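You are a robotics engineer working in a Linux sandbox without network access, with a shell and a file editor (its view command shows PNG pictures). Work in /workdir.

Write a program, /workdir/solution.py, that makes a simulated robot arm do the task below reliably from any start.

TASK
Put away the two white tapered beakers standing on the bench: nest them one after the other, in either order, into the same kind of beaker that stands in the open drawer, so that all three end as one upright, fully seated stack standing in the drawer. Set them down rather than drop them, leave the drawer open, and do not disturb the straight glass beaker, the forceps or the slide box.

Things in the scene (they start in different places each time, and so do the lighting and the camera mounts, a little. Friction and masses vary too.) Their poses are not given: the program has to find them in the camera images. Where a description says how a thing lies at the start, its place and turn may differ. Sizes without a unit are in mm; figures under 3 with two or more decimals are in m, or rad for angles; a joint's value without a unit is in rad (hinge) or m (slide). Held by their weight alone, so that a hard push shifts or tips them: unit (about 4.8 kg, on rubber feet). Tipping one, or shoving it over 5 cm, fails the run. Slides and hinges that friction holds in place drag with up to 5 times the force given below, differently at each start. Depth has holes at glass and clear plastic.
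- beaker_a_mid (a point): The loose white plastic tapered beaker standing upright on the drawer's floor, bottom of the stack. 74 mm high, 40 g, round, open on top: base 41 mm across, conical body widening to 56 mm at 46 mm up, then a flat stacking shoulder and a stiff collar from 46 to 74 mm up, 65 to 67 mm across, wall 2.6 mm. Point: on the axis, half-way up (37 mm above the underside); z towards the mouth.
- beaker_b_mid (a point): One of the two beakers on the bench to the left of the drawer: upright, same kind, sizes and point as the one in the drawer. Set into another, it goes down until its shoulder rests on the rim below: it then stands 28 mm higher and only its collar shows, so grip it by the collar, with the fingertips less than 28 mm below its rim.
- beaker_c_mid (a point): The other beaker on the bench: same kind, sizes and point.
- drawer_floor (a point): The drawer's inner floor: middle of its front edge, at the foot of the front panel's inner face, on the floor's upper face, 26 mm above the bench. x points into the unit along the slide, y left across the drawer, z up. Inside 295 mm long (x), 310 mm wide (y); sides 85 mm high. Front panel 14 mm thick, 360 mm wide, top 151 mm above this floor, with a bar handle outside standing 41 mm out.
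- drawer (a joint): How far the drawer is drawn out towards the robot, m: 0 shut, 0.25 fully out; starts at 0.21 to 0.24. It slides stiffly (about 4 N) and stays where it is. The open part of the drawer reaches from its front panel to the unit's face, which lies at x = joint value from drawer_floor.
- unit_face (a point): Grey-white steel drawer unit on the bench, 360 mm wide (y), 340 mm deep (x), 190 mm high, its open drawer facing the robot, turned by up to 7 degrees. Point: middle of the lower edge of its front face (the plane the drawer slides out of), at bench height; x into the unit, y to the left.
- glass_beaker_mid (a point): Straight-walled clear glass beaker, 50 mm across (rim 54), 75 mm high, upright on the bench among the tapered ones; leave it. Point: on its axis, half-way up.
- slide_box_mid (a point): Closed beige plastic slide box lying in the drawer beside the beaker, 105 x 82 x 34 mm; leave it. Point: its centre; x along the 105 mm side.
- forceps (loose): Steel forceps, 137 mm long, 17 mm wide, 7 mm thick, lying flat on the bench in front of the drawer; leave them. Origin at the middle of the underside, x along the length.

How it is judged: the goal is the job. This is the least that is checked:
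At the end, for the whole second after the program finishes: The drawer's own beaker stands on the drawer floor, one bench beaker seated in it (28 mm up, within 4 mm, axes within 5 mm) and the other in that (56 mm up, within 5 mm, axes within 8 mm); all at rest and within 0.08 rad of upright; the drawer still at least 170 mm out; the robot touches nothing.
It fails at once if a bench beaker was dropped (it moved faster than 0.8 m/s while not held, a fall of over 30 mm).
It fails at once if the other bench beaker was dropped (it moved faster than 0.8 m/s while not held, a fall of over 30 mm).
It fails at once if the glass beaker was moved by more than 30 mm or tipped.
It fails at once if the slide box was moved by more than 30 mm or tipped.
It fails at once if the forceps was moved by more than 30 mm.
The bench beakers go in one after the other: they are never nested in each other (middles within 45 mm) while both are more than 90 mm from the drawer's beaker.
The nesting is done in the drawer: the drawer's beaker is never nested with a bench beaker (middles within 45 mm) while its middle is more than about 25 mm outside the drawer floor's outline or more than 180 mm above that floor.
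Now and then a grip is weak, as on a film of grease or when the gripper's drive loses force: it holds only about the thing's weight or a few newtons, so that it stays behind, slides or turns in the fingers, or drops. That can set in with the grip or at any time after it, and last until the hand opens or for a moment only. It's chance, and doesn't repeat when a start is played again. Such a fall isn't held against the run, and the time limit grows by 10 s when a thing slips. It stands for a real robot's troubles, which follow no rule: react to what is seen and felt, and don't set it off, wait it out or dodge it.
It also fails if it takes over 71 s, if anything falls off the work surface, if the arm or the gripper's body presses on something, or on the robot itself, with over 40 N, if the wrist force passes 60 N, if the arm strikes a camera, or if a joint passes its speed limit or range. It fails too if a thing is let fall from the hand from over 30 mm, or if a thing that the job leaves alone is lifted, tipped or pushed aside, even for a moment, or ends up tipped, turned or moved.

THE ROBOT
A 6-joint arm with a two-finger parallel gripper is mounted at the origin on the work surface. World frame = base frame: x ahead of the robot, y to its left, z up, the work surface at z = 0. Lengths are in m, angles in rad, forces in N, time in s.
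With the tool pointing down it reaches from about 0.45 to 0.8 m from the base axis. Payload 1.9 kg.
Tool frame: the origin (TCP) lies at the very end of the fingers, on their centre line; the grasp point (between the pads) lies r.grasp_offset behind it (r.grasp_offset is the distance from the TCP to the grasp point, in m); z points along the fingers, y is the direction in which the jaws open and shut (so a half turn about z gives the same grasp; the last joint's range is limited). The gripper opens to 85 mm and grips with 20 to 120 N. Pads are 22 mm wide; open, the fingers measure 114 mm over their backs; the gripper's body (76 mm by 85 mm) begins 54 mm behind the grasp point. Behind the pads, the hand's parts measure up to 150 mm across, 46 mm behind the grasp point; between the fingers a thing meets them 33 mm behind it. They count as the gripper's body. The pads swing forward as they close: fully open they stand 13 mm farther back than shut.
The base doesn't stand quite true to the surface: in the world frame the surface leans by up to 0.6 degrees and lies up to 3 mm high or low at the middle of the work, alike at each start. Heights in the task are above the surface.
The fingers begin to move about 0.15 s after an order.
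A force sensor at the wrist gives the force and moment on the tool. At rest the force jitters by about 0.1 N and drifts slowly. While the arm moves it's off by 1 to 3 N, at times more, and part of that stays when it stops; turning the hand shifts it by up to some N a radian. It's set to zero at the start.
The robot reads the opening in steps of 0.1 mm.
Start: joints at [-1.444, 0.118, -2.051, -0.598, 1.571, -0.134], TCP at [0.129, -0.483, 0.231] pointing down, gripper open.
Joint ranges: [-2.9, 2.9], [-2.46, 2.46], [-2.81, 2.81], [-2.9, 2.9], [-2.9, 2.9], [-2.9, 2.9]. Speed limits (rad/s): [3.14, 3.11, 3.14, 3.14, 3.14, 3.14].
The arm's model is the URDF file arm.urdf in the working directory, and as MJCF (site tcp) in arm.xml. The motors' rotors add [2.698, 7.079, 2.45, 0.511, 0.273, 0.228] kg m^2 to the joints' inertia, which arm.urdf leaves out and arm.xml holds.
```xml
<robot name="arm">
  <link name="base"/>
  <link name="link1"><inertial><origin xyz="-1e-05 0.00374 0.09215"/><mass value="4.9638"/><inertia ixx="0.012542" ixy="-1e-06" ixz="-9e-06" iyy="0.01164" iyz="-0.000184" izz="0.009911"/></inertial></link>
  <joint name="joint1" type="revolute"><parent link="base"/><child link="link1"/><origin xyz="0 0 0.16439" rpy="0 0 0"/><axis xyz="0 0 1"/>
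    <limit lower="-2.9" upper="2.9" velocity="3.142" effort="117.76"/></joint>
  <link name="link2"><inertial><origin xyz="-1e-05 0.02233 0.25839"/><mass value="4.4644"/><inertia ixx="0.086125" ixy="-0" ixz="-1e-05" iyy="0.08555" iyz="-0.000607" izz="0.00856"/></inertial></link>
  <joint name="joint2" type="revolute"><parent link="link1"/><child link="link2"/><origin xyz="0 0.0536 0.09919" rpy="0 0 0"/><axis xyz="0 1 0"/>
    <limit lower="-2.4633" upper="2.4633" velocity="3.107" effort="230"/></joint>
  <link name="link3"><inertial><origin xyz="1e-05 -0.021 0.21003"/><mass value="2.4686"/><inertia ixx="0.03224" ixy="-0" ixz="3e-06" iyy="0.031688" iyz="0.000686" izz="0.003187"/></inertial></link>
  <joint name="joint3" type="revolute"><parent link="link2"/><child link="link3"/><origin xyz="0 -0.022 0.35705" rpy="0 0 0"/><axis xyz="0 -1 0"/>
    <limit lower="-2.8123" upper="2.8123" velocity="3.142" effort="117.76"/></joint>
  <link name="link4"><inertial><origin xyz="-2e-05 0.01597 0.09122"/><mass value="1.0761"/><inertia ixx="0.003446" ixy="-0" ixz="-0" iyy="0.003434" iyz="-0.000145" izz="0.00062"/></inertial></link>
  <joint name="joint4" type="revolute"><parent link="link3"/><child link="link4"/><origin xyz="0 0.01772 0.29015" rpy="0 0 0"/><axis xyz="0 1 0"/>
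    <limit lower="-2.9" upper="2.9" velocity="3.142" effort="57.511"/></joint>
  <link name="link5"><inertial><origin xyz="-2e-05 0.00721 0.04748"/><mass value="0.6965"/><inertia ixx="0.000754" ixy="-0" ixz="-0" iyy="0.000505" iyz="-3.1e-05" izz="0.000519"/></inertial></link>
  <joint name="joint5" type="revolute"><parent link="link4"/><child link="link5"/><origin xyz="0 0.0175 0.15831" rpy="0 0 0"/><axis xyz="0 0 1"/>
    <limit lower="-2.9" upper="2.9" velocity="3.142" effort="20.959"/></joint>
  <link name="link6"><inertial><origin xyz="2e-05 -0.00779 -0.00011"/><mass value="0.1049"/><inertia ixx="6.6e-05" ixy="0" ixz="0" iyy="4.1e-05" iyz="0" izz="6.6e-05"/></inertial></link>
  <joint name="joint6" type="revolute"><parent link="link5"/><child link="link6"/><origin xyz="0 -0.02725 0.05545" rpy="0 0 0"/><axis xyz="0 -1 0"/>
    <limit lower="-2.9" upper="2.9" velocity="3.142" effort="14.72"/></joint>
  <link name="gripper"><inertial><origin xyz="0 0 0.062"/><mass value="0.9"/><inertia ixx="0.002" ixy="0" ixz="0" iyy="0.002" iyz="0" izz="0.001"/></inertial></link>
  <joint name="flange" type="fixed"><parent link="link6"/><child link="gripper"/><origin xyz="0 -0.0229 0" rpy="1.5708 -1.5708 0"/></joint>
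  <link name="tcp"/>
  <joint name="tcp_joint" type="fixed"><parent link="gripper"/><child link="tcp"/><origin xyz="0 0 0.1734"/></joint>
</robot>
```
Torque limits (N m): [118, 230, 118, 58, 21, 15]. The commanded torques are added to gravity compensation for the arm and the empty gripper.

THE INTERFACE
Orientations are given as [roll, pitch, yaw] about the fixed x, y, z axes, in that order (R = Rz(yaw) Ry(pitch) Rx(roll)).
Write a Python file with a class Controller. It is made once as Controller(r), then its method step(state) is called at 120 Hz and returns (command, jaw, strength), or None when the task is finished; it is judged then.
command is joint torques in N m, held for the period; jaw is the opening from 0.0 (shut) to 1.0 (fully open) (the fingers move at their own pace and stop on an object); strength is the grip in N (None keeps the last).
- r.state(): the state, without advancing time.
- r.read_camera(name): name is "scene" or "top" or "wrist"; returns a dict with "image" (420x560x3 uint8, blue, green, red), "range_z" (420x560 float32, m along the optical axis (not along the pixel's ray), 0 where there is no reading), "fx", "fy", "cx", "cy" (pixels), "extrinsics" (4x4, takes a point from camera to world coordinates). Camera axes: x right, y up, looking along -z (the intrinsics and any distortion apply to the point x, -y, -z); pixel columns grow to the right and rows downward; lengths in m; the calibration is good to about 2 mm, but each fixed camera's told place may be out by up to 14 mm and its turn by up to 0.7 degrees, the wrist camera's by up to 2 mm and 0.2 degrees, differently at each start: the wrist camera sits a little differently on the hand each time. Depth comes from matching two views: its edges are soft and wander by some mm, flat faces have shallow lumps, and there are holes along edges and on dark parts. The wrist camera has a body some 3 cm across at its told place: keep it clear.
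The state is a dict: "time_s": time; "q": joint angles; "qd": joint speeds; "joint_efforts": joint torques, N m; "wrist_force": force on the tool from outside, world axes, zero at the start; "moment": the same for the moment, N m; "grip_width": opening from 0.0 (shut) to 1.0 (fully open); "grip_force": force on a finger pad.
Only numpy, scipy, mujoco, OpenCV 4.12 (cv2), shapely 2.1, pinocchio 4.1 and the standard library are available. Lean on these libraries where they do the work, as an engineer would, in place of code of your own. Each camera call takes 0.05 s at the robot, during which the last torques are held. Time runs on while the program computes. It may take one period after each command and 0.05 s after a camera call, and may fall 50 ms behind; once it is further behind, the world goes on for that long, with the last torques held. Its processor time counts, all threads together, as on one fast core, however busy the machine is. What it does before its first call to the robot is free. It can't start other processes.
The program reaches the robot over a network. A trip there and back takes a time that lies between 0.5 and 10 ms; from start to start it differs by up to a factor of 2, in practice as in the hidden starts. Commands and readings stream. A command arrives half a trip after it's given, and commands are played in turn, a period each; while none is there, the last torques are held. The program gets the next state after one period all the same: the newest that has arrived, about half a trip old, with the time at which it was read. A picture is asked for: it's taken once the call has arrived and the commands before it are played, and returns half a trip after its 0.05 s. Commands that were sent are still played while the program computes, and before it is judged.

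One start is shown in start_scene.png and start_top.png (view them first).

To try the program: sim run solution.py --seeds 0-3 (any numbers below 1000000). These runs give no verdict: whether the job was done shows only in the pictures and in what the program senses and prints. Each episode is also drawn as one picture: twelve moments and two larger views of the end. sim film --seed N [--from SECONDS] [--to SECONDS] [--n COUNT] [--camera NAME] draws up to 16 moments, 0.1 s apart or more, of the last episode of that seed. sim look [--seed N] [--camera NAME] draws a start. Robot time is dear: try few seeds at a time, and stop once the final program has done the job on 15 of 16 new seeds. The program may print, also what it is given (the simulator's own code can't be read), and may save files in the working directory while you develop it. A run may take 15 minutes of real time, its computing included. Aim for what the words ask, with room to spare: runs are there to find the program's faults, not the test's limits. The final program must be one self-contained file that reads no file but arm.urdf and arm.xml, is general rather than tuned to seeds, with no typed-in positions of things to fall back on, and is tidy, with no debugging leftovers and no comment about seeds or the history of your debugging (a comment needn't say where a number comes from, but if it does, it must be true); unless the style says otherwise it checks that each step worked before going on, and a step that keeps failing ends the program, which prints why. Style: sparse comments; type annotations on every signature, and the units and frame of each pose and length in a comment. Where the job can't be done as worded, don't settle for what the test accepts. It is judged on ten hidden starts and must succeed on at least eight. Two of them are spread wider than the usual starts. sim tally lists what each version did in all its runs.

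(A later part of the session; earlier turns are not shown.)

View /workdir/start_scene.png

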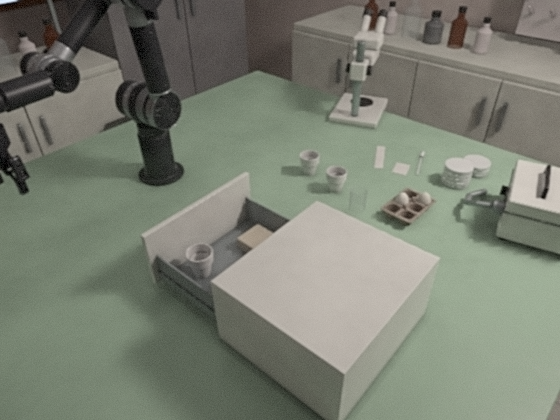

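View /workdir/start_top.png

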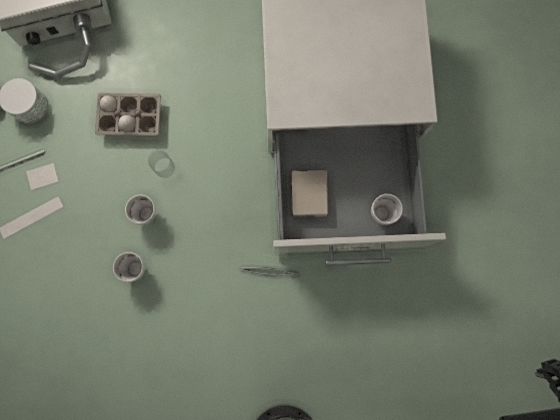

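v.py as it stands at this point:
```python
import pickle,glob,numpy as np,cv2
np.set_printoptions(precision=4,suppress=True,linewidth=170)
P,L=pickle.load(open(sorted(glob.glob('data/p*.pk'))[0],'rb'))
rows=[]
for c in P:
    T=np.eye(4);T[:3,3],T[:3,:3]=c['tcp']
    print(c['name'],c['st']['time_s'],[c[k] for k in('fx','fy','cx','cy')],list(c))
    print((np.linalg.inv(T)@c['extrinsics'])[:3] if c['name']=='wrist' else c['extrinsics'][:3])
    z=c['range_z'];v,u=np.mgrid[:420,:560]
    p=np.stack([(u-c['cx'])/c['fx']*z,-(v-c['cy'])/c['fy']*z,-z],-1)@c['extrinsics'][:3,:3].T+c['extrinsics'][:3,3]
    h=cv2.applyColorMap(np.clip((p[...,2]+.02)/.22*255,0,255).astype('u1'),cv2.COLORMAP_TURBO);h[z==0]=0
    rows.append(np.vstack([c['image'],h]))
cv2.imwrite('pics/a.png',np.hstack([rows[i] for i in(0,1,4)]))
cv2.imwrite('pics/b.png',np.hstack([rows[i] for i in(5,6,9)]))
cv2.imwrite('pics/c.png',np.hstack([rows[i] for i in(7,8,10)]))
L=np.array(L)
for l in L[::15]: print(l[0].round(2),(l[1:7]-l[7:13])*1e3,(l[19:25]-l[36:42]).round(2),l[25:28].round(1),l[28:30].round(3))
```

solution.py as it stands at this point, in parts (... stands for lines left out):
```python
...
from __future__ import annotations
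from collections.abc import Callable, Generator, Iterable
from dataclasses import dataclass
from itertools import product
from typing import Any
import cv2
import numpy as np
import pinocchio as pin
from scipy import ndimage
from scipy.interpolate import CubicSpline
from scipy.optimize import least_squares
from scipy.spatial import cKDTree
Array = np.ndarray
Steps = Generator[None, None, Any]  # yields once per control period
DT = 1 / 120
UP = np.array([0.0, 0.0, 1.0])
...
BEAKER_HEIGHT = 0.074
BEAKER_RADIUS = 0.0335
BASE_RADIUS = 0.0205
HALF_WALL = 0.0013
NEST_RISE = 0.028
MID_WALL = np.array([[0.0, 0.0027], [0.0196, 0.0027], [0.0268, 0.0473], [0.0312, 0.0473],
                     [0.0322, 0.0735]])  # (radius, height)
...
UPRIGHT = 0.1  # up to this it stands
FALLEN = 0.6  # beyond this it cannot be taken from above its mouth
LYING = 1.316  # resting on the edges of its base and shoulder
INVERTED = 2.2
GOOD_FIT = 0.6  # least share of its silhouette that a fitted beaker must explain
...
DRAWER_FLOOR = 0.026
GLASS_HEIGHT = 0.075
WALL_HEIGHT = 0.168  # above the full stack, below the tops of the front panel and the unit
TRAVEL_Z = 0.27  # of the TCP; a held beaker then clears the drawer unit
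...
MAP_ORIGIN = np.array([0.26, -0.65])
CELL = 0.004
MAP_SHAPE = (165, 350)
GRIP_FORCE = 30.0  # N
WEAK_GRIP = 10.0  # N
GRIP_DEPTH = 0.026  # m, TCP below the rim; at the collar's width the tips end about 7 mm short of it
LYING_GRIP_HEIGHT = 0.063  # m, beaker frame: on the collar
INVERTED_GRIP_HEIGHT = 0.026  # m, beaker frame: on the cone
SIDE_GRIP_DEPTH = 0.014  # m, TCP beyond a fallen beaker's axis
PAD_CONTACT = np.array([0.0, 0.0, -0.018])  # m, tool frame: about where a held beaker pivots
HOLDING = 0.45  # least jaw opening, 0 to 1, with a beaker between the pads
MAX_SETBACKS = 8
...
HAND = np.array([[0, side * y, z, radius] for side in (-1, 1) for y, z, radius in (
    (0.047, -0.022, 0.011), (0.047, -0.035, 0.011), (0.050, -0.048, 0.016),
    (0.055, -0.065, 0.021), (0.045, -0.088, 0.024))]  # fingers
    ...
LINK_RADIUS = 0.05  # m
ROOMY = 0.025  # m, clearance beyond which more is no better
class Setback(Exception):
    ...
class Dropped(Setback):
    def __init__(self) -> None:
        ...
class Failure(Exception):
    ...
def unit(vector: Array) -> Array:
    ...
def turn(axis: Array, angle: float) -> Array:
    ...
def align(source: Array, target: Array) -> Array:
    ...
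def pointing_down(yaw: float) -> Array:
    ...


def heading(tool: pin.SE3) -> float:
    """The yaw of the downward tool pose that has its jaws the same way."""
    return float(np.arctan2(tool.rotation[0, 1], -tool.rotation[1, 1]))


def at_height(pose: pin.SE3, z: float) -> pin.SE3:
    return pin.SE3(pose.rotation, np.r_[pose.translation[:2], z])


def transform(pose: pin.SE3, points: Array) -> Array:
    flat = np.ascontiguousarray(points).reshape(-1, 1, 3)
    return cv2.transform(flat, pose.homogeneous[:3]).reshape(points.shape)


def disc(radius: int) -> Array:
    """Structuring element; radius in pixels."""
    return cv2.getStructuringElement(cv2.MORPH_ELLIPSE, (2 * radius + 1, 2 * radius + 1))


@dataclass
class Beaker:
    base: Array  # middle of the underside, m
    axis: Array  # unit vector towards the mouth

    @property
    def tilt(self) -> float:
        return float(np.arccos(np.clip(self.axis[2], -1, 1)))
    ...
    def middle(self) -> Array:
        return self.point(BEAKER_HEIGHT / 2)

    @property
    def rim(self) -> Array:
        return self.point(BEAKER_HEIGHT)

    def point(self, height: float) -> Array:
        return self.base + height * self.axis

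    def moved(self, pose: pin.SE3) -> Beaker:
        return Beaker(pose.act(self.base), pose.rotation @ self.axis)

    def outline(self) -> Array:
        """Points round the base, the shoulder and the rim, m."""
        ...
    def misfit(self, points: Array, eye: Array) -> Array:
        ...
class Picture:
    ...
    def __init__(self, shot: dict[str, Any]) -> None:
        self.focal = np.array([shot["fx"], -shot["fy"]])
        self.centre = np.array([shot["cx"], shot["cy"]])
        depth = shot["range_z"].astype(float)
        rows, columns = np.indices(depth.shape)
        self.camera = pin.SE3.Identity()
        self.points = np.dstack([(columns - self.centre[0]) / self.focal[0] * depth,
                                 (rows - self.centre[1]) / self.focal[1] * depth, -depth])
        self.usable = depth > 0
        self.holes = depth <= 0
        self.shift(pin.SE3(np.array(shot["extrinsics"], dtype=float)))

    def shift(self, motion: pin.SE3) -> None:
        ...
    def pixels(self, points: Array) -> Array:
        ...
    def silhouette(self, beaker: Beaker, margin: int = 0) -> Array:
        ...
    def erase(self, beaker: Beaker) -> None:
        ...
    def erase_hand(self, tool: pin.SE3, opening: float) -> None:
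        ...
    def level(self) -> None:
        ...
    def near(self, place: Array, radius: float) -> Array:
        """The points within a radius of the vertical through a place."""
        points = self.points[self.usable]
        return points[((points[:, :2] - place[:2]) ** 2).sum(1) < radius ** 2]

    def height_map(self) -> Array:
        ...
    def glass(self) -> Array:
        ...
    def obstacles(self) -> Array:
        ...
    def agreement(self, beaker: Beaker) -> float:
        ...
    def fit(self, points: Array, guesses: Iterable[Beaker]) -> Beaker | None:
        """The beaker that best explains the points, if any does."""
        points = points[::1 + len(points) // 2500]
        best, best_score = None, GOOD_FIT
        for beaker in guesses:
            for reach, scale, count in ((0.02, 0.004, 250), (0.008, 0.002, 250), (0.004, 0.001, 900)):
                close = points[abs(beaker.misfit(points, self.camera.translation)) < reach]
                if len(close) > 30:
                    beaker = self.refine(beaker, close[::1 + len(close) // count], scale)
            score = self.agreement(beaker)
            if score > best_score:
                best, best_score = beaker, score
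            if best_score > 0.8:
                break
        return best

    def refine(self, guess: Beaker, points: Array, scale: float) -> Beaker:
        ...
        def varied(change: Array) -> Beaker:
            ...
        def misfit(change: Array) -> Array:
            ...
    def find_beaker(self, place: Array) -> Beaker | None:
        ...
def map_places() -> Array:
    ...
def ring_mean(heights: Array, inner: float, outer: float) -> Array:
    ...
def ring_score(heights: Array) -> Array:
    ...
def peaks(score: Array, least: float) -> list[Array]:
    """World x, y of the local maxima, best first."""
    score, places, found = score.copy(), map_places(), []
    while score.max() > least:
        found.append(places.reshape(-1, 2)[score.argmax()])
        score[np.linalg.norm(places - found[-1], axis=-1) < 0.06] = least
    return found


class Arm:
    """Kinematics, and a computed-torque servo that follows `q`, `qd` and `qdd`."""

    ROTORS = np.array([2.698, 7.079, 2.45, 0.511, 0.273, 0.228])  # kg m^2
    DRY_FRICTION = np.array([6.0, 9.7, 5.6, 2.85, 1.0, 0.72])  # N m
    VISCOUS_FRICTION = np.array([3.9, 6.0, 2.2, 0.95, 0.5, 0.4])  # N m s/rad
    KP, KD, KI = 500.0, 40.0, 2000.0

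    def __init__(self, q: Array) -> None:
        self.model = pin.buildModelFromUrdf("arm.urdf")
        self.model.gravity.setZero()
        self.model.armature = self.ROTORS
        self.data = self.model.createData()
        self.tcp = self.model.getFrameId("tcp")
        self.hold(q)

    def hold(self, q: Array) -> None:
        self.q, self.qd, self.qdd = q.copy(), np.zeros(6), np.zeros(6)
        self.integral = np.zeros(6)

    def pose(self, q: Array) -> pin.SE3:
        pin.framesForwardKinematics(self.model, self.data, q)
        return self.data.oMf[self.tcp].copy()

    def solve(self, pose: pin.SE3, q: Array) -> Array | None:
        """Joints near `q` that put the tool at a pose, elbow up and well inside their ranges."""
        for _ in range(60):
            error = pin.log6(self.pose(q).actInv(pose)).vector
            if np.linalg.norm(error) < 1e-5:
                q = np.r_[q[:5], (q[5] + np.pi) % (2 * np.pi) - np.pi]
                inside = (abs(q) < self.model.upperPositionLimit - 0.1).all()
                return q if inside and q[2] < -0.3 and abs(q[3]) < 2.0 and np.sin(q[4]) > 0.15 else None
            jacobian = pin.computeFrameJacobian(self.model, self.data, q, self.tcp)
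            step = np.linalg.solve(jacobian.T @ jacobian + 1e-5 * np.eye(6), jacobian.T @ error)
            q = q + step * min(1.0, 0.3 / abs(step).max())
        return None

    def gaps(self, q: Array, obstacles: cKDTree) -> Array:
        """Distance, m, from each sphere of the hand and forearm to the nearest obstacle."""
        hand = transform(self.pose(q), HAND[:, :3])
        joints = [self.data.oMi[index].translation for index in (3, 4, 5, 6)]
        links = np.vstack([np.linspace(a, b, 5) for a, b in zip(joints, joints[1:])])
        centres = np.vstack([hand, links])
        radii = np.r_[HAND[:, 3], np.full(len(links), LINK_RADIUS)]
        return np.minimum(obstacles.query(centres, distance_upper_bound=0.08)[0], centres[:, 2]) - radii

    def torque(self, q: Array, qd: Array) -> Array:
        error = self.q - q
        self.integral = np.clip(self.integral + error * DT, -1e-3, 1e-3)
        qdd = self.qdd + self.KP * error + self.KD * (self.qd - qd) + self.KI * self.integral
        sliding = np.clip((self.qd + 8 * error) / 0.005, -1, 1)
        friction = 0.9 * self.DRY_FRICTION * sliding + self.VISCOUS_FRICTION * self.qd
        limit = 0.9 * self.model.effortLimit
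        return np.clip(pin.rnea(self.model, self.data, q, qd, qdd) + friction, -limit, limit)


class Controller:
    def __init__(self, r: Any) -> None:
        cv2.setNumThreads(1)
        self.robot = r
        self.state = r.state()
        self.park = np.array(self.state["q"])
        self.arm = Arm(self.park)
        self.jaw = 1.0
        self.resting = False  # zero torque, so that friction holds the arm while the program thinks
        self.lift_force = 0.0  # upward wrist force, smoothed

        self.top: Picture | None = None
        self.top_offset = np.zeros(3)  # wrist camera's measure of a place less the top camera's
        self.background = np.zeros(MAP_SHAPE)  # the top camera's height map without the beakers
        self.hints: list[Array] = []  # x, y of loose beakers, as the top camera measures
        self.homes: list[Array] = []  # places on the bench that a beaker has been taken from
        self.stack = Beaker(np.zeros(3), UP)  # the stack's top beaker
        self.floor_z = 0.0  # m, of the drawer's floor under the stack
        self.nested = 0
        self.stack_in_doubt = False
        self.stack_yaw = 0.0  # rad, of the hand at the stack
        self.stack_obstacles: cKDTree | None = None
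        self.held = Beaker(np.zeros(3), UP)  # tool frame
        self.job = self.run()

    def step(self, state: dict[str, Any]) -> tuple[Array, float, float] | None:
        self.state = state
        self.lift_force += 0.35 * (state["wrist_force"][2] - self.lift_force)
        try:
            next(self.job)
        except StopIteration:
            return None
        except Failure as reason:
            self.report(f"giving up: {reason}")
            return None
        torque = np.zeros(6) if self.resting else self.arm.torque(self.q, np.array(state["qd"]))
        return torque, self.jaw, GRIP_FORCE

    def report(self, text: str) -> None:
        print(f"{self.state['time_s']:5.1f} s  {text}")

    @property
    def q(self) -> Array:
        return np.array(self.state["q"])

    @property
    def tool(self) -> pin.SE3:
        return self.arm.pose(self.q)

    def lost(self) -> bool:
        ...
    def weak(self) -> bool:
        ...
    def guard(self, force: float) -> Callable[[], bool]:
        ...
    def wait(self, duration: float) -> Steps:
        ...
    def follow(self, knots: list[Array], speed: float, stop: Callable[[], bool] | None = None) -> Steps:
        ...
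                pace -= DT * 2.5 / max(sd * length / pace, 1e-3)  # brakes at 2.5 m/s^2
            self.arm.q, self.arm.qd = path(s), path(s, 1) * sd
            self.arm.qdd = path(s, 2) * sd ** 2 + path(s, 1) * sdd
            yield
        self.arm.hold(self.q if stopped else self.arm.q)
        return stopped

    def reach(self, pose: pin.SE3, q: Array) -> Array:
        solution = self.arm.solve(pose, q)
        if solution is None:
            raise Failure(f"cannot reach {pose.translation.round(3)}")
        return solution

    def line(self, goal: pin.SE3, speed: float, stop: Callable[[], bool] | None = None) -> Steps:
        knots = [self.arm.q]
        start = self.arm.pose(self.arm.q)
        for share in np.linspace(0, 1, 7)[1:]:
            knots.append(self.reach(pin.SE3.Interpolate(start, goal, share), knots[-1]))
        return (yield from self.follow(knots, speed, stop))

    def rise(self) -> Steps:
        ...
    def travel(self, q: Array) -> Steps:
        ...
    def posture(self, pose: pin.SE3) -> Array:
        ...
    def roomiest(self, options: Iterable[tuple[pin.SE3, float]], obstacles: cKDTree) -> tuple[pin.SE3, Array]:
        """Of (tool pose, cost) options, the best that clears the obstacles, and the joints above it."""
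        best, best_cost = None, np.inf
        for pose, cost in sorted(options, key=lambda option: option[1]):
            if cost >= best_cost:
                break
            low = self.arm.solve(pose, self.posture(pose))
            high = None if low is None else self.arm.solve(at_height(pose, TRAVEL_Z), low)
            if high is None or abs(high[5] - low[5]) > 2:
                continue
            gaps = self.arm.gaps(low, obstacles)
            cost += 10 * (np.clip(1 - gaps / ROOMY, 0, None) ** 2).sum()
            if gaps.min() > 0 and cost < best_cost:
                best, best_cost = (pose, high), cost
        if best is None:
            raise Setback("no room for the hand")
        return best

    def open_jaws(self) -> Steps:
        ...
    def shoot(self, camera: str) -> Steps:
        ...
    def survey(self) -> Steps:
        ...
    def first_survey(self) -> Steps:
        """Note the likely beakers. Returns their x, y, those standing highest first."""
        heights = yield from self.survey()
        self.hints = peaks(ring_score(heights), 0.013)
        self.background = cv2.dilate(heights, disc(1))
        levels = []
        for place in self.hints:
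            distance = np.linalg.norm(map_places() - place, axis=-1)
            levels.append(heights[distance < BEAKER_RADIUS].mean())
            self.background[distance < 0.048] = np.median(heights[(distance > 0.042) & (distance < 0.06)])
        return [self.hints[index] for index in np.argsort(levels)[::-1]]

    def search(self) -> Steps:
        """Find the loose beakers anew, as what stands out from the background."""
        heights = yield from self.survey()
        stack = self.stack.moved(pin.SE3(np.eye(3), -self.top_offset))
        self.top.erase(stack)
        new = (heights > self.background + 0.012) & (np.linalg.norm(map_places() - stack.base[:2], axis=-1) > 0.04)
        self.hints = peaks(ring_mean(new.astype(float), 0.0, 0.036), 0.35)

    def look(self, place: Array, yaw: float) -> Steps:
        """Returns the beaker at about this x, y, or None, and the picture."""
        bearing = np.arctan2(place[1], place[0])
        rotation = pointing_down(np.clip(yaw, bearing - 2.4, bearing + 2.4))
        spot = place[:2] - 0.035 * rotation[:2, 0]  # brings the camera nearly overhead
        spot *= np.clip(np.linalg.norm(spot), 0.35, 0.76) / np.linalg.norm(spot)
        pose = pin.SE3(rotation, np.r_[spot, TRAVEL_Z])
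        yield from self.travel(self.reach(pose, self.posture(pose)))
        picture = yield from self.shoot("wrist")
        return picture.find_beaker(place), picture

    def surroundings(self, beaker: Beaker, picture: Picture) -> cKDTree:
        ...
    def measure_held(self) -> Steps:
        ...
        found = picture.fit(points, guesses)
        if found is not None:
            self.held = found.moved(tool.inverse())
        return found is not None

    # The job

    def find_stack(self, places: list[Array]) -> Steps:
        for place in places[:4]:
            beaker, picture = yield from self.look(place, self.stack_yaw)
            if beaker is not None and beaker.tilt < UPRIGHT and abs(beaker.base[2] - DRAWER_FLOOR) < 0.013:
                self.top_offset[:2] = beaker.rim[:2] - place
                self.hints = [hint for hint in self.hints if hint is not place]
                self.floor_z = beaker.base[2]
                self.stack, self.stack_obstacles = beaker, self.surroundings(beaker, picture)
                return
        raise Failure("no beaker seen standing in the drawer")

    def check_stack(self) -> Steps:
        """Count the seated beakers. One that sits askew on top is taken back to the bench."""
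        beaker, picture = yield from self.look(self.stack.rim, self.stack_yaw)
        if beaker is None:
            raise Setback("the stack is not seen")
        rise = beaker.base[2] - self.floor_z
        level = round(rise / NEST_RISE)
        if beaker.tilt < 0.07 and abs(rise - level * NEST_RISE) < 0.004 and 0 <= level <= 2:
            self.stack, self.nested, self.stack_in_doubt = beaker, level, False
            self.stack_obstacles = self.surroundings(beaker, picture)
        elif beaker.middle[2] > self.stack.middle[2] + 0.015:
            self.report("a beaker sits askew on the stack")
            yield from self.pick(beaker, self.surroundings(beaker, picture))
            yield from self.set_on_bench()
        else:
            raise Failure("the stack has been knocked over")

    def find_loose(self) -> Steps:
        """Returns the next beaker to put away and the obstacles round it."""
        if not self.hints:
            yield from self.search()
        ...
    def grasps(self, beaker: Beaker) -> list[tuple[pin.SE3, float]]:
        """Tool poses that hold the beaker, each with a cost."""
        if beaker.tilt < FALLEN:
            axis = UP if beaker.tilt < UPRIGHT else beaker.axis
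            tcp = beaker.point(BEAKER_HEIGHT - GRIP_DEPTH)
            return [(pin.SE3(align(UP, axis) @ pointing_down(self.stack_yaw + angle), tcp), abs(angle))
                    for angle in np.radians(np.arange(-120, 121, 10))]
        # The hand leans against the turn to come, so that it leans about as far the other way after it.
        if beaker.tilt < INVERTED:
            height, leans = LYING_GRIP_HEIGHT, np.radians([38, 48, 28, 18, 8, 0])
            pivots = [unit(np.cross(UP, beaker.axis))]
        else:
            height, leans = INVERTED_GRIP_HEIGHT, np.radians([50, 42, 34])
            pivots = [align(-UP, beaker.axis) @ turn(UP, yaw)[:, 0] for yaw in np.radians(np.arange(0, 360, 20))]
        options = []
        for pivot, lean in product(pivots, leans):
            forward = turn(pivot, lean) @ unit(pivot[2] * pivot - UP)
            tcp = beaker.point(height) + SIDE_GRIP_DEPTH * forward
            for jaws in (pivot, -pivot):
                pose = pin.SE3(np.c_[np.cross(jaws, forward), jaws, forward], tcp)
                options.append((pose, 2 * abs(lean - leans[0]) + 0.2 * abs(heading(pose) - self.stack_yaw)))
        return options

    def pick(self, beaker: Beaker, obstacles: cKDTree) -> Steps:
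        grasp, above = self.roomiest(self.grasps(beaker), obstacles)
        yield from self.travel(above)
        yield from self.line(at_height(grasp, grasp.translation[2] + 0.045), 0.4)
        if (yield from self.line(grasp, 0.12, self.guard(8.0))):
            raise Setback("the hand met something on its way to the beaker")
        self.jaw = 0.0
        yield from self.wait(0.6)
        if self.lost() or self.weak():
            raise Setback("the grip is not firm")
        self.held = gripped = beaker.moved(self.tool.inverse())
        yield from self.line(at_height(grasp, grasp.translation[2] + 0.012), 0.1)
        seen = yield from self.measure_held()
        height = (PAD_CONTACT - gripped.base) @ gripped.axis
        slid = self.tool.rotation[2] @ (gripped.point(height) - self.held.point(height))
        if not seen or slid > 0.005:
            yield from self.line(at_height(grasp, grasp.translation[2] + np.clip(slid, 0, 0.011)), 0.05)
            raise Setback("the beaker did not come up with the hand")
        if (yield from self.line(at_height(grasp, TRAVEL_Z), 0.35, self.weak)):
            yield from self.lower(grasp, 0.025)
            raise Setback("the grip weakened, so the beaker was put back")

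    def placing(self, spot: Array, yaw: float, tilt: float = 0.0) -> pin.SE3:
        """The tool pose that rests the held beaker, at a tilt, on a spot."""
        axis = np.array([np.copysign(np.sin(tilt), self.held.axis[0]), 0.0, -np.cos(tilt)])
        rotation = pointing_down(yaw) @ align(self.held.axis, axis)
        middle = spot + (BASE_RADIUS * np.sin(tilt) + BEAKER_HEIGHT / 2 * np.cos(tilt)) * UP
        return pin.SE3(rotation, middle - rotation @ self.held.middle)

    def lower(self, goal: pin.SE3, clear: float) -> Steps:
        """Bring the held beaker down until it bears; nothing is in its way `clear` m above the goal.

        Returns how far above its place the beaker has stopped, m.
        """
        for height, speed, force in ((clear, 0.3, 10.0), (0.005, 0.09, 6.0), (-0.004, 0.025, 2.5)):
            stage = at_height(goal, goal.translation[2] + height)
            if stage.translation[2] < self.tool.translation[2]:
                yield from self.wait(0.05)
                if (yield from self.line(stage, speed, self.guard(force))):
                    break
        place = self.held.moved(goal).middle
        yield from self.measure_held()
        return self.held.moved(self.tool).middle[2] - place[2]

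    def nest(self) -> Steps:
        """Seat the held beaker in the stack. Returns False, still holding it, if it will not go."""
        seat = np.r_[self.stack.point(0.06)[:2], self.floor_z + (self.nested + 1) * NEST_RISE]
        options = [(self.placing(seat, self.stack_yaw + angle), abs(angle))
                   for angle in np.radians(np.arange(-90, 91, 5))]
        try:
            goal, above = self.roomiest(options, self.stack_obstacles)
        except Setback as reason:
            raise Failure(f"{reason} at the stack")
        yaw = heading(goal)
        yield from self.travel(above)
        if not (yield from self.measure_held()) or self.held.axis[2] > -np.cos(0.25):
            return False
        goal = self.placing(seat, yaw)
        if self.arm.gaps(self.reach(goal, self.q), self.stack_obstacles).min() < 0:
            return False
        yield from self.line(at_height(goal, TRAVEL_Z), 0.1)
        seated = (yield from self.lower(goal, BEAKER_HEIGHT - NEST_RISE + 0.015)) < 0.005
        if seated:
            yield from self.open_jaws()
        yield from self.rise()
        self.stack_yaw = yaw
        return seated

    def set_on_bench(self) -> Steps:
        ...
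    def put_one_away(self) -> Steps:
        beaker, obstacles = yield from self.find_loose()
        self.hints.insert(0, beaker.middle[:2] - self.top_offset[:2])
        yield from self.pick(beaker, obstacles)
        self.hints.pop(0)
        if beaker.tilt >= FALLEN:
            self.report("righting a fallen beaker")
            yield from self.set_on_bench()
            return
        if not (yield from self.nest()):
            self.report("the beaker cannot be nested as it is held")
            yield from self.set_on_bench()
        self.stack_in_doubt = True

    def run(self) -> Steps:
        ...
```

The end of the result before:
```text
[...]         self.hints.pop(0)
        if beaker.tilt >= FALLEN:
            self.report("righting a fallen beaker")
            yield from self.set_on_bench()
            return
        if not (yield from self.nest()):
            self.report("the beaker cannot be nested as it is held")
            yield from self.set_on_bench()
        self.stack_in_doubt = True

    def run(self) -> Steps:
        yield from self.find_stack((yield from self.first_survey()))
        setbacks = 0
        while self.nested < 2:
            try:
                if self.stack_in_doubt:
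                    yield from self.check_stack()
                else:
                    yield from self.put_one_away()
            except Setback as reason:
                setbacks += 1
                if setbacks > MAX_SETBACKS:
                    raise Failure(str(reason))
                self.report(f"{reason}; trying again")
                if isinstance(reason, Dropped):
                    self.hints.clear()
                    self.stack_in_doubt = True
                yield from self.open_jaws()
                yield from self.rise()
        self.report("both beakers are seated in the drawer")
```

```bash
cd /workdir; python - <<'E'
s=open('solution.py').read()
def rep(a,b):
    global s
    assert s.count(a)==1,(s.count(a),a)
    s=s.replace(a,b)
def between(a,b,new):
    global s
    i=s.index(a);j=s.index(b,i);s=s[:i]+new+s[j:]
between('''        self.hints = peaks(ring_score(heights), 0.013)''','''    def search(''','''        self.hints = peaks(ring_score(heights), 0.007)[:5]
        distances = [np.linalg.norm(map_places() - place, axis=-1) for place in self.hints]
        self.background = cv2.dilate(heights, disc(1))
        for distance in distances[:3]:
            self.background[distance < 0.048] = np.median(heights[(distance > 0.042) & (distance < 0.06)])
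        levels = [heights[distance < BEAKER_RADIUS].mean() for distance in distances]
        return [self.hints[index] for index in np.argsort(levels)[::-1]]

''')
rep("for place in places[:4]:","for place in places:")
rep("self.stack_obstacles).min() < 0:","self.stack_obstacles).min() < -0.003:")
rep('''            self.report("a beaker sits askew on the stack")
            yield from self.pick(beaker, self.surroundings(beaker, picture))
            yield from self.set_on_bench()
''','''            yield from self.pick(beaker, self.surroundings(beaker, picture))
            yield from self.set_on_bench()
            raise Setback("a beaker sat askew on the stack")
''')
between('''            self.report("righting a fallen''','''    def run(''','''            yield from self.set_on_bench()
            raise Setback("a fallen beaker had to be turned")
        self.stack_in_doubt = True
        if not (yield from self.nest()):
            yield from self.set_on_bench()
            raise Setback("the beaker could not be nested as it was held")

''')
rep('''            self.stack_obstacles = self.surroundings(beaker, picture)
        elif''','''            self.stack_obstacles = self.surroundings(beaker, picture)
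            self.report(f"{level} nested: top beaker {1000 * rise:.1f} mm up, tilted {beaker.tilt:.3f} rad")
        elif''')
rep('''        """Of (tool pose, cost) options''','''        """Of (world tool pose, cost) options''')
rep('''    def find_stack(self, places: list[Array]) -> Steps:
''','''    def find_stack(self, places: list[Array]) -> Steps:
        """Find the drawer's beaker at one of these places (x, y as the top camera measures, m)."""
''')
rep('''    def line(self, goal: pin.SE3, speed: float, stop: Callable[[], bool] | None = None) -> Steps:
''','''    def line(self, goal: pin.SE3, speed: float, stop: Callable[[], bool] | None = None) -> Steps:
        """As `follow`, straight to a tool pose (world, m)."""
''')
rep('''    def reach(self, pose: pin.SE3, q: Array) -> Array:
''','''    def reach(self, pose: pin.SE3, q: Array) -> Array:
        """Joints near `q` for a tool pose (world, m)."""
''')
rep('''    def tool(self) -> pin.SE3:
''','''    def tool(self) -> pin.SE3:
        """The measured tool pose (world, m)."""
''')
rep('''    def pose(self, q: Array) -> pin.SE3:
''','''    def pose(self, q: Array) -> pin.SE3:
        """The tool pose (world, m) at these joints."""
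''')
rep('''    def pick(self, beaker: Beaker, obstacles: cKDTree) -> Steps:
''','''    def pick(self, beaker: Beaker, obstacles: cKDTree) -> Steps:
        """Grip a beaker, check that it comes along, and lift it to the travel height."""
''')
rep('''def at_height(pose: pin.SE3, z: float) -> pin.SE3:
''','''def at_height(pose: pin.SE3, z: float) -> pin.SE3:
    """The same world pose, raised or lowered to z, m."""
''')
rep('''def transform(pose: pin.SE3, points: Array) -> Array:
''','''def transform(pose: pin.SE3, points: Array) -> Array:
    """Take points, m, from a pose's own frame to the frame it is given in."""
''')
rep('''    def point(self, height: float) -> Array:
''','''    def point(self, height: float) -> Array:
        """On the axis, `height` m from the underside."""
''')
rep('''    base: Array  # middle''','''    """A beaker's pose: in the world frame, or in the tool frame while it is held."""

    base: Array  # middle''')
rep("self.camera = pin.SE3.Identity()","self.camera = pin.SE3.Identity()  # camera to world, m")
rep('''        """The tool pose that rests the held beaker, at a tilt, on a spot."""''','''        """The tool pose that rests the held beaker, at a tilt, on a spot (both world, m)."""''')
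rep('''"""Tool poses that hold the beaker, each''','''"""Tool poses (world, m) that hold the beaker, each''')
rep('''"""The points within a radius of the vertical through a place."""''','''"""The points within `radius`, m, of the vertical through a place."""''')
rep('''        for height, speed, force in ((clear''','''        # Stages: height above the goal, m; speed, m/s; force that stops it, N.
        for height, speed, force in ((clear''')
rep('''            for reach, scale, count in''','''            # Coarse to fine: how near the wall a point must be, m; robust scale, m; points used.
            for reach, scale, count in''')
rep('''"""Returns the beaker at about this x, y, or None, and the picture."""''','''"""Returns the beaker at about this world x, y, m, or None, and the picture."""''')
rep('''  # wrist camera's measure of a place less the top camera's''','''  # m, a place's world position less the top camera's measure of it''')
rep('''  # x, y of loose beakers, as''','''  # x, y, m, of loose beakers, as''')
rep('''  # places on the bench that''','''  # spots on the bench (world, m) that''')
open('solution.py','w').write(s)
E
awk 'length>120' solution.py; sim run solution.py --seeds 100-105
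```

```text
seed 100: ran (29.98 s, 0.28 s of it while the program computed)
  peaks (forces smoothed over 0.04 s; joint_speed as a share of its limit): {'wrist_N': 25.8, 'joint_speed': 0.62}
  printed:
     13.0 s  1 nested: top beaker 28.0 mm up, tilted 0.005 rad
     17.0 s  the grip is not firm; trying again
     28.6 s  2 nested: top beaker 55.9 mm up, tilted 0.007 rad
     28.6 s  both beakers are seated in the drawer
seed 101: ran (25.81 s, 0.28 s of it while the program computed)
  peaks (forces smoothed over 0.04 s; joint_speed as a share of its limit): {'wrist_N': 22.43, 'joint_speed': 0.47}
  printed:
     13.5 s  1 nested: top beaker 28.1 mm up, tilted 0.005 rad
     24.4 s  2 nested: top beaker 56.2 mm up, tilted 0.006 rad
     24.4 s  both beakers are seated in the drawer
seed 102: ran (32.33 s, 0.31 s of it while the program computed)
  peaks (forces smoothed over 0.04 s; joint_speed as a share of its limit): {'wrist_N': 21.9, 'joint_speed': 0.49}
  printed:
      5.7 s  the grip is not firm; trying again
     18.5 s  1 nested: top beaker 28.0 mm up, tilted 0.008 rad
     30.9 s  2 nested: top beaker 56.0 mm up, tilted 0.012 rad
     30.9 s  both beakers are seated in the drawer
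seed 103: ran (28.97 s, 0.82 s of it while the program computed)
  peaks (forces smoothed over 0.04 s; joint_speed as a share of its limit): {'wrist_N': 23.6, 'joint_speed': 0.57}
  printed:
     16.0 s  1 nested: top beaker 27.9 mm up, tilted 0.006 rad
     27.6 s  2 nested: top beaker 55.8 mm up, tilted 0.013 rad
     27.6 s  both beakers are seated in the drawer
seed 104: ran (25.77 s, 0.57 s of it while the program computed)
  peaks (forces smoothed over 0.04 s; joint_speed as a share of its limit): {'wrist_N': 21.15, 'joint_speed': 0.62}
  printed:
     13.6 s  1 nested: top beaker 27.9 mm up, tilted 0.013 rad
     24.3 s  2 nested: top beaker 55.7 mm up, tilted 0.010 rad
     24.3 s  both beakers are seated in the drawer
seed 105: ran (29.57 s, 0.39 s of it while the program computed)
  peaks (forces smoothed over 0.04 s; joint_speed as a share of its limit): {'wrist_N': 24.77, 'joint_speed': 0.58}
  printed:
      5.6 s  the grip is not firm; trying again
     17.5 s  1 nested: top beaker 28.2 mm up, tilted 0.004 rad
     28.2 s  2 nested: top beaker 56.0 mm up, tilted 0.006 rad
     28.2 s  both beakers are seated in the drawer
seed 100 drawn, picture: /workdir/pics/film_24_100.png
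seed 101 drawn, picture: /workdir/pics/film_24_101.png
seed 102 drawn, picture: /workdir/pics/film_24_102.png
seed 103 drawn, picture: /workdir/pics/film_24_103.png
seed 104 drawn, picture: /workdir/pics/film_24_104.png
seed 105 drawn, picture: /workdir/pics/film_24_105.png
6 run
```

```bash
cd /workdir; cat > cmp.py <<'E'
import sys,glob,os,subprocess,cv2,numpy as np
o=[]
for s in sys.argv[1:]:
    subprocess.run(['sim','look','--seed',s,'--camera','top'],capture_output=True)
    a=cv2.imread(f'pics/look_{s}.png');f=cv2.imread(max(glob.glob(f'pics/film_*_{s}.png'),key=os.path.getmtime))
    b=cv2.resize(f[675:,600:],(560,420),interpolation=cv2.INTER_AREA);w=cv2.resize(f[675:,:600],(560,420),interpolation=cv2.INTER_AREA)
    ga,gb=[cv2.cvtColor(x,cv2.COLOR_BGR2GRAY) for x in(a,b)]
    m=np.hstack([np.dstack([gb,gb,ga])[60:340,:480],w[40:320,90:470]]);m=cv2.convertScaleAbs(m,alpha=1.3);cv2.putText(m,s,(5,20),0,.7,(0,255,255),2);o.append(m)
o+=[o[0]*0]*(len(o)%2)
cv2.imwrite('pics/a.png',np.vstack([np.hstack(o[i:i+2]) for i in range(0,len(o),2)]))
E
python cmp.py 100 101 102 103 104 105; cat solution.py devtail.py > dev.py; sim run dev.py --seeds 102 | grep -v look
```

View /workdir/pics/a.png

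```text
seed 102: ran (27.99 s, 0.3 s of it while the program computed)
  peaks (forces smoothed over 0.04 s; joint_speed as a share of its limit): {'wrist_N': 22.25, 'joint_speed': 0.49}
  printed:
      3.1 s  room rpy [ 3.1416 -0.      0.    ] gap 0.049
      5.9 s  held True Beaker(base=array([0.0003, 0.0005, 0.0484]), axis=array([ 0.0061, -0.0001, -1.    ])) w=64.5 f=14.5
      7.1 s  room rpy [-3.1415 -0.0061 -0.0873] gap 0.004
      9.4 s  held True Beaker(base=array([0.0001, 0.0005, 0.0483]), axis=array([ 0.0103, -0.0011, -0.9999])) w=64.5 f=14.5
     12.4 s  held True Beaker(base=array([-0.0012,  0.0004,  0.0452]), axis=array([ 0.029 ,  0.0014, -0.9996])) w=64.5 f=14.5
     12.4 s  lower -0.0006435000628859794 err [ 0.0002 -0.0001 -0.0037]
     14.0 s  1 nested: top beaker 28.1 mm up, tilted 0.017 rad
     15.8 s  room rpy [ 3.1416  0.     -0.0873] gap 0.052
     18.7 s  held True Beaker(base=array([-0.0003,  0.0005,  0.0494]), axis=array([ 0.0097, -0.0006, -1.    ])) w=66.1 f=33.5
     19.9 s  room rpy [-3.141  -0.0097 -0.0873] gap 0.015
     22.5 s  held True Beaker(base=array([-0.0001,  0.0003,  0.0494]), axis=array([ 0.0063,  0.0034, -1.    ])) w=66.1 f=33.6
     25.1 s  held True Beaker(base=array([-0.0007,  0.0004,  0.0493]), axis=array([ 0.0157,  0.0004, -0.9999])) w=66.1 f=34.0
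     25.1 s  lower -0.00041071014435320463 err [ 0.0003 -0.0002 -0.0005]
     26.5 s  2 nested: top beaker 56.0 mm up, tilted 0.013 rad
     26.5 s  both beakers are seated in the drawer
    data/r17992201084.pk
seed 102 drawn, picture: /workdir/pics/film_25_102.png
1 run
[ WARN:0@0.747] global loadsave.cpp:275 findDecoder imread_('pics/look_100.png'): can't open/read file: check file path/integrity
Traceback (most recent call last):
  File "/workdir/cmp.py", line 7, in <module>
    ga,gb=[cv2.cvtColor(x,cv2.COLOR_BGR2GRAY) for x in(a,b)]
           ~~~~~~~~~~~~^^^^^^^^^^^^^^^^^^^^^^
cv2.error: OpenCV(4.12.0) /io/opencv/modules/imgproc/src/color.cpp:199: error: (-215:Assertion failed) !_src.empty() in function 'cvtColor'
```

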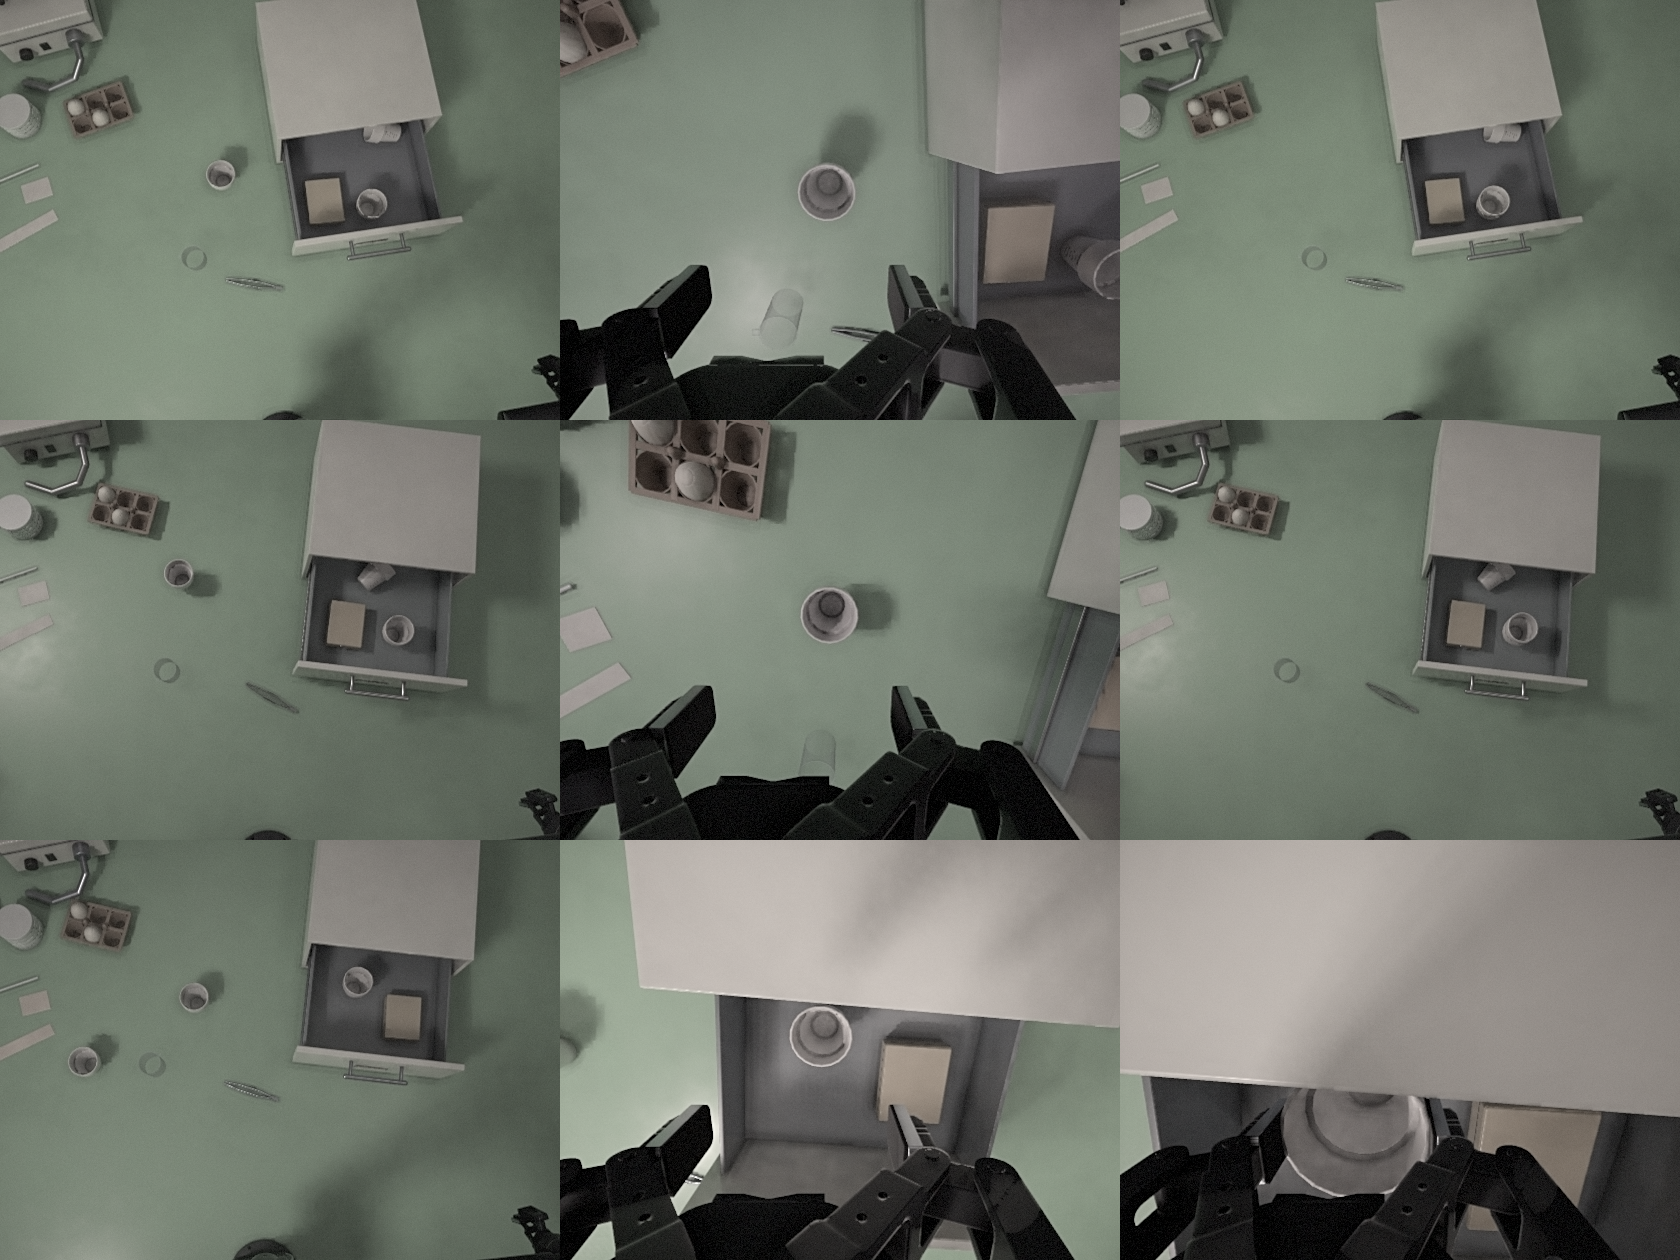

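```bash
cd /workdir; sed -i "s/    subprocess.run(\(.*\))$/    n=subprocess.run(\1,text=True).stdout.split()[-1]/; s/cv2.imread(f'pics\/look_{s}.png')/cv2.imread(n)/" cmp.py; python cmp.py 100 101 102 103 104 105; cat > t5.py <<'E'
import pickle,numpy as np,cv2
from solution import *
np.set_printoptions(precision=3,suppress=True,linewidth=170)
P,L=pickle.load(open('data/r17992201084.pk','rb'))
a=Arm(np.zeros(6))
top=Picture(P[0][1]);top.level();top.usable&=top.points[...,0]>.26;w=Picture(P[1][1]);w.erase_hand(a.pose(P[1][2]['q']),.085)
for h in peaks(ring_score(top.height_map()),.007):
    b=w.find_beaker(h)
    if b and b.base[2]>.015: break
print(b);off=np.r_[b.rim[:2]-h,0]
w.erase(b);top.erase(b.moved(pin.SE3(np.eye(3),-off)))
for n,p in(('w',w.obstacles()),('t',top.obstacles()+off)):
  for y in(-.087,):
      pose=pin.SE3(pointing_down(y),b.base+[0,0,.028+.048]);T=cKDTree(p);g=a.gaps(a.solve(pose,P[1][2]['q']),T);print(n,y,g[:19]);i=g.argmin();print(p[T.query(pose.act(HAND[i,:3]))[1]]-np.r_[b.base[:2],0])
E
python t5.py
```

View /workdir/pics/a.png

```text
Beaker(base=array([ 0.568, -0.269,  0.027]), axis=array([0.005, 0.008, 1.   ]))
w -0.087 [0.026 0.032 0.028 0.019 0.017 0.04  0.037 0.029 0.022 0.021 0.005 0.01  0.021 0.036 0.005 0.01  0.021 0.036 0.031]
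[0.044 0.004 0.191]
t -0.087 [0.046 0.04  0.031 0.022 0.018 0.046 0.047 0.037 0.027 0.023 0.003 0.01  0.021 0.036 0.003 0.011 0.023 0.038 0.032]
[ 0.042 -0.002  0.186]
```

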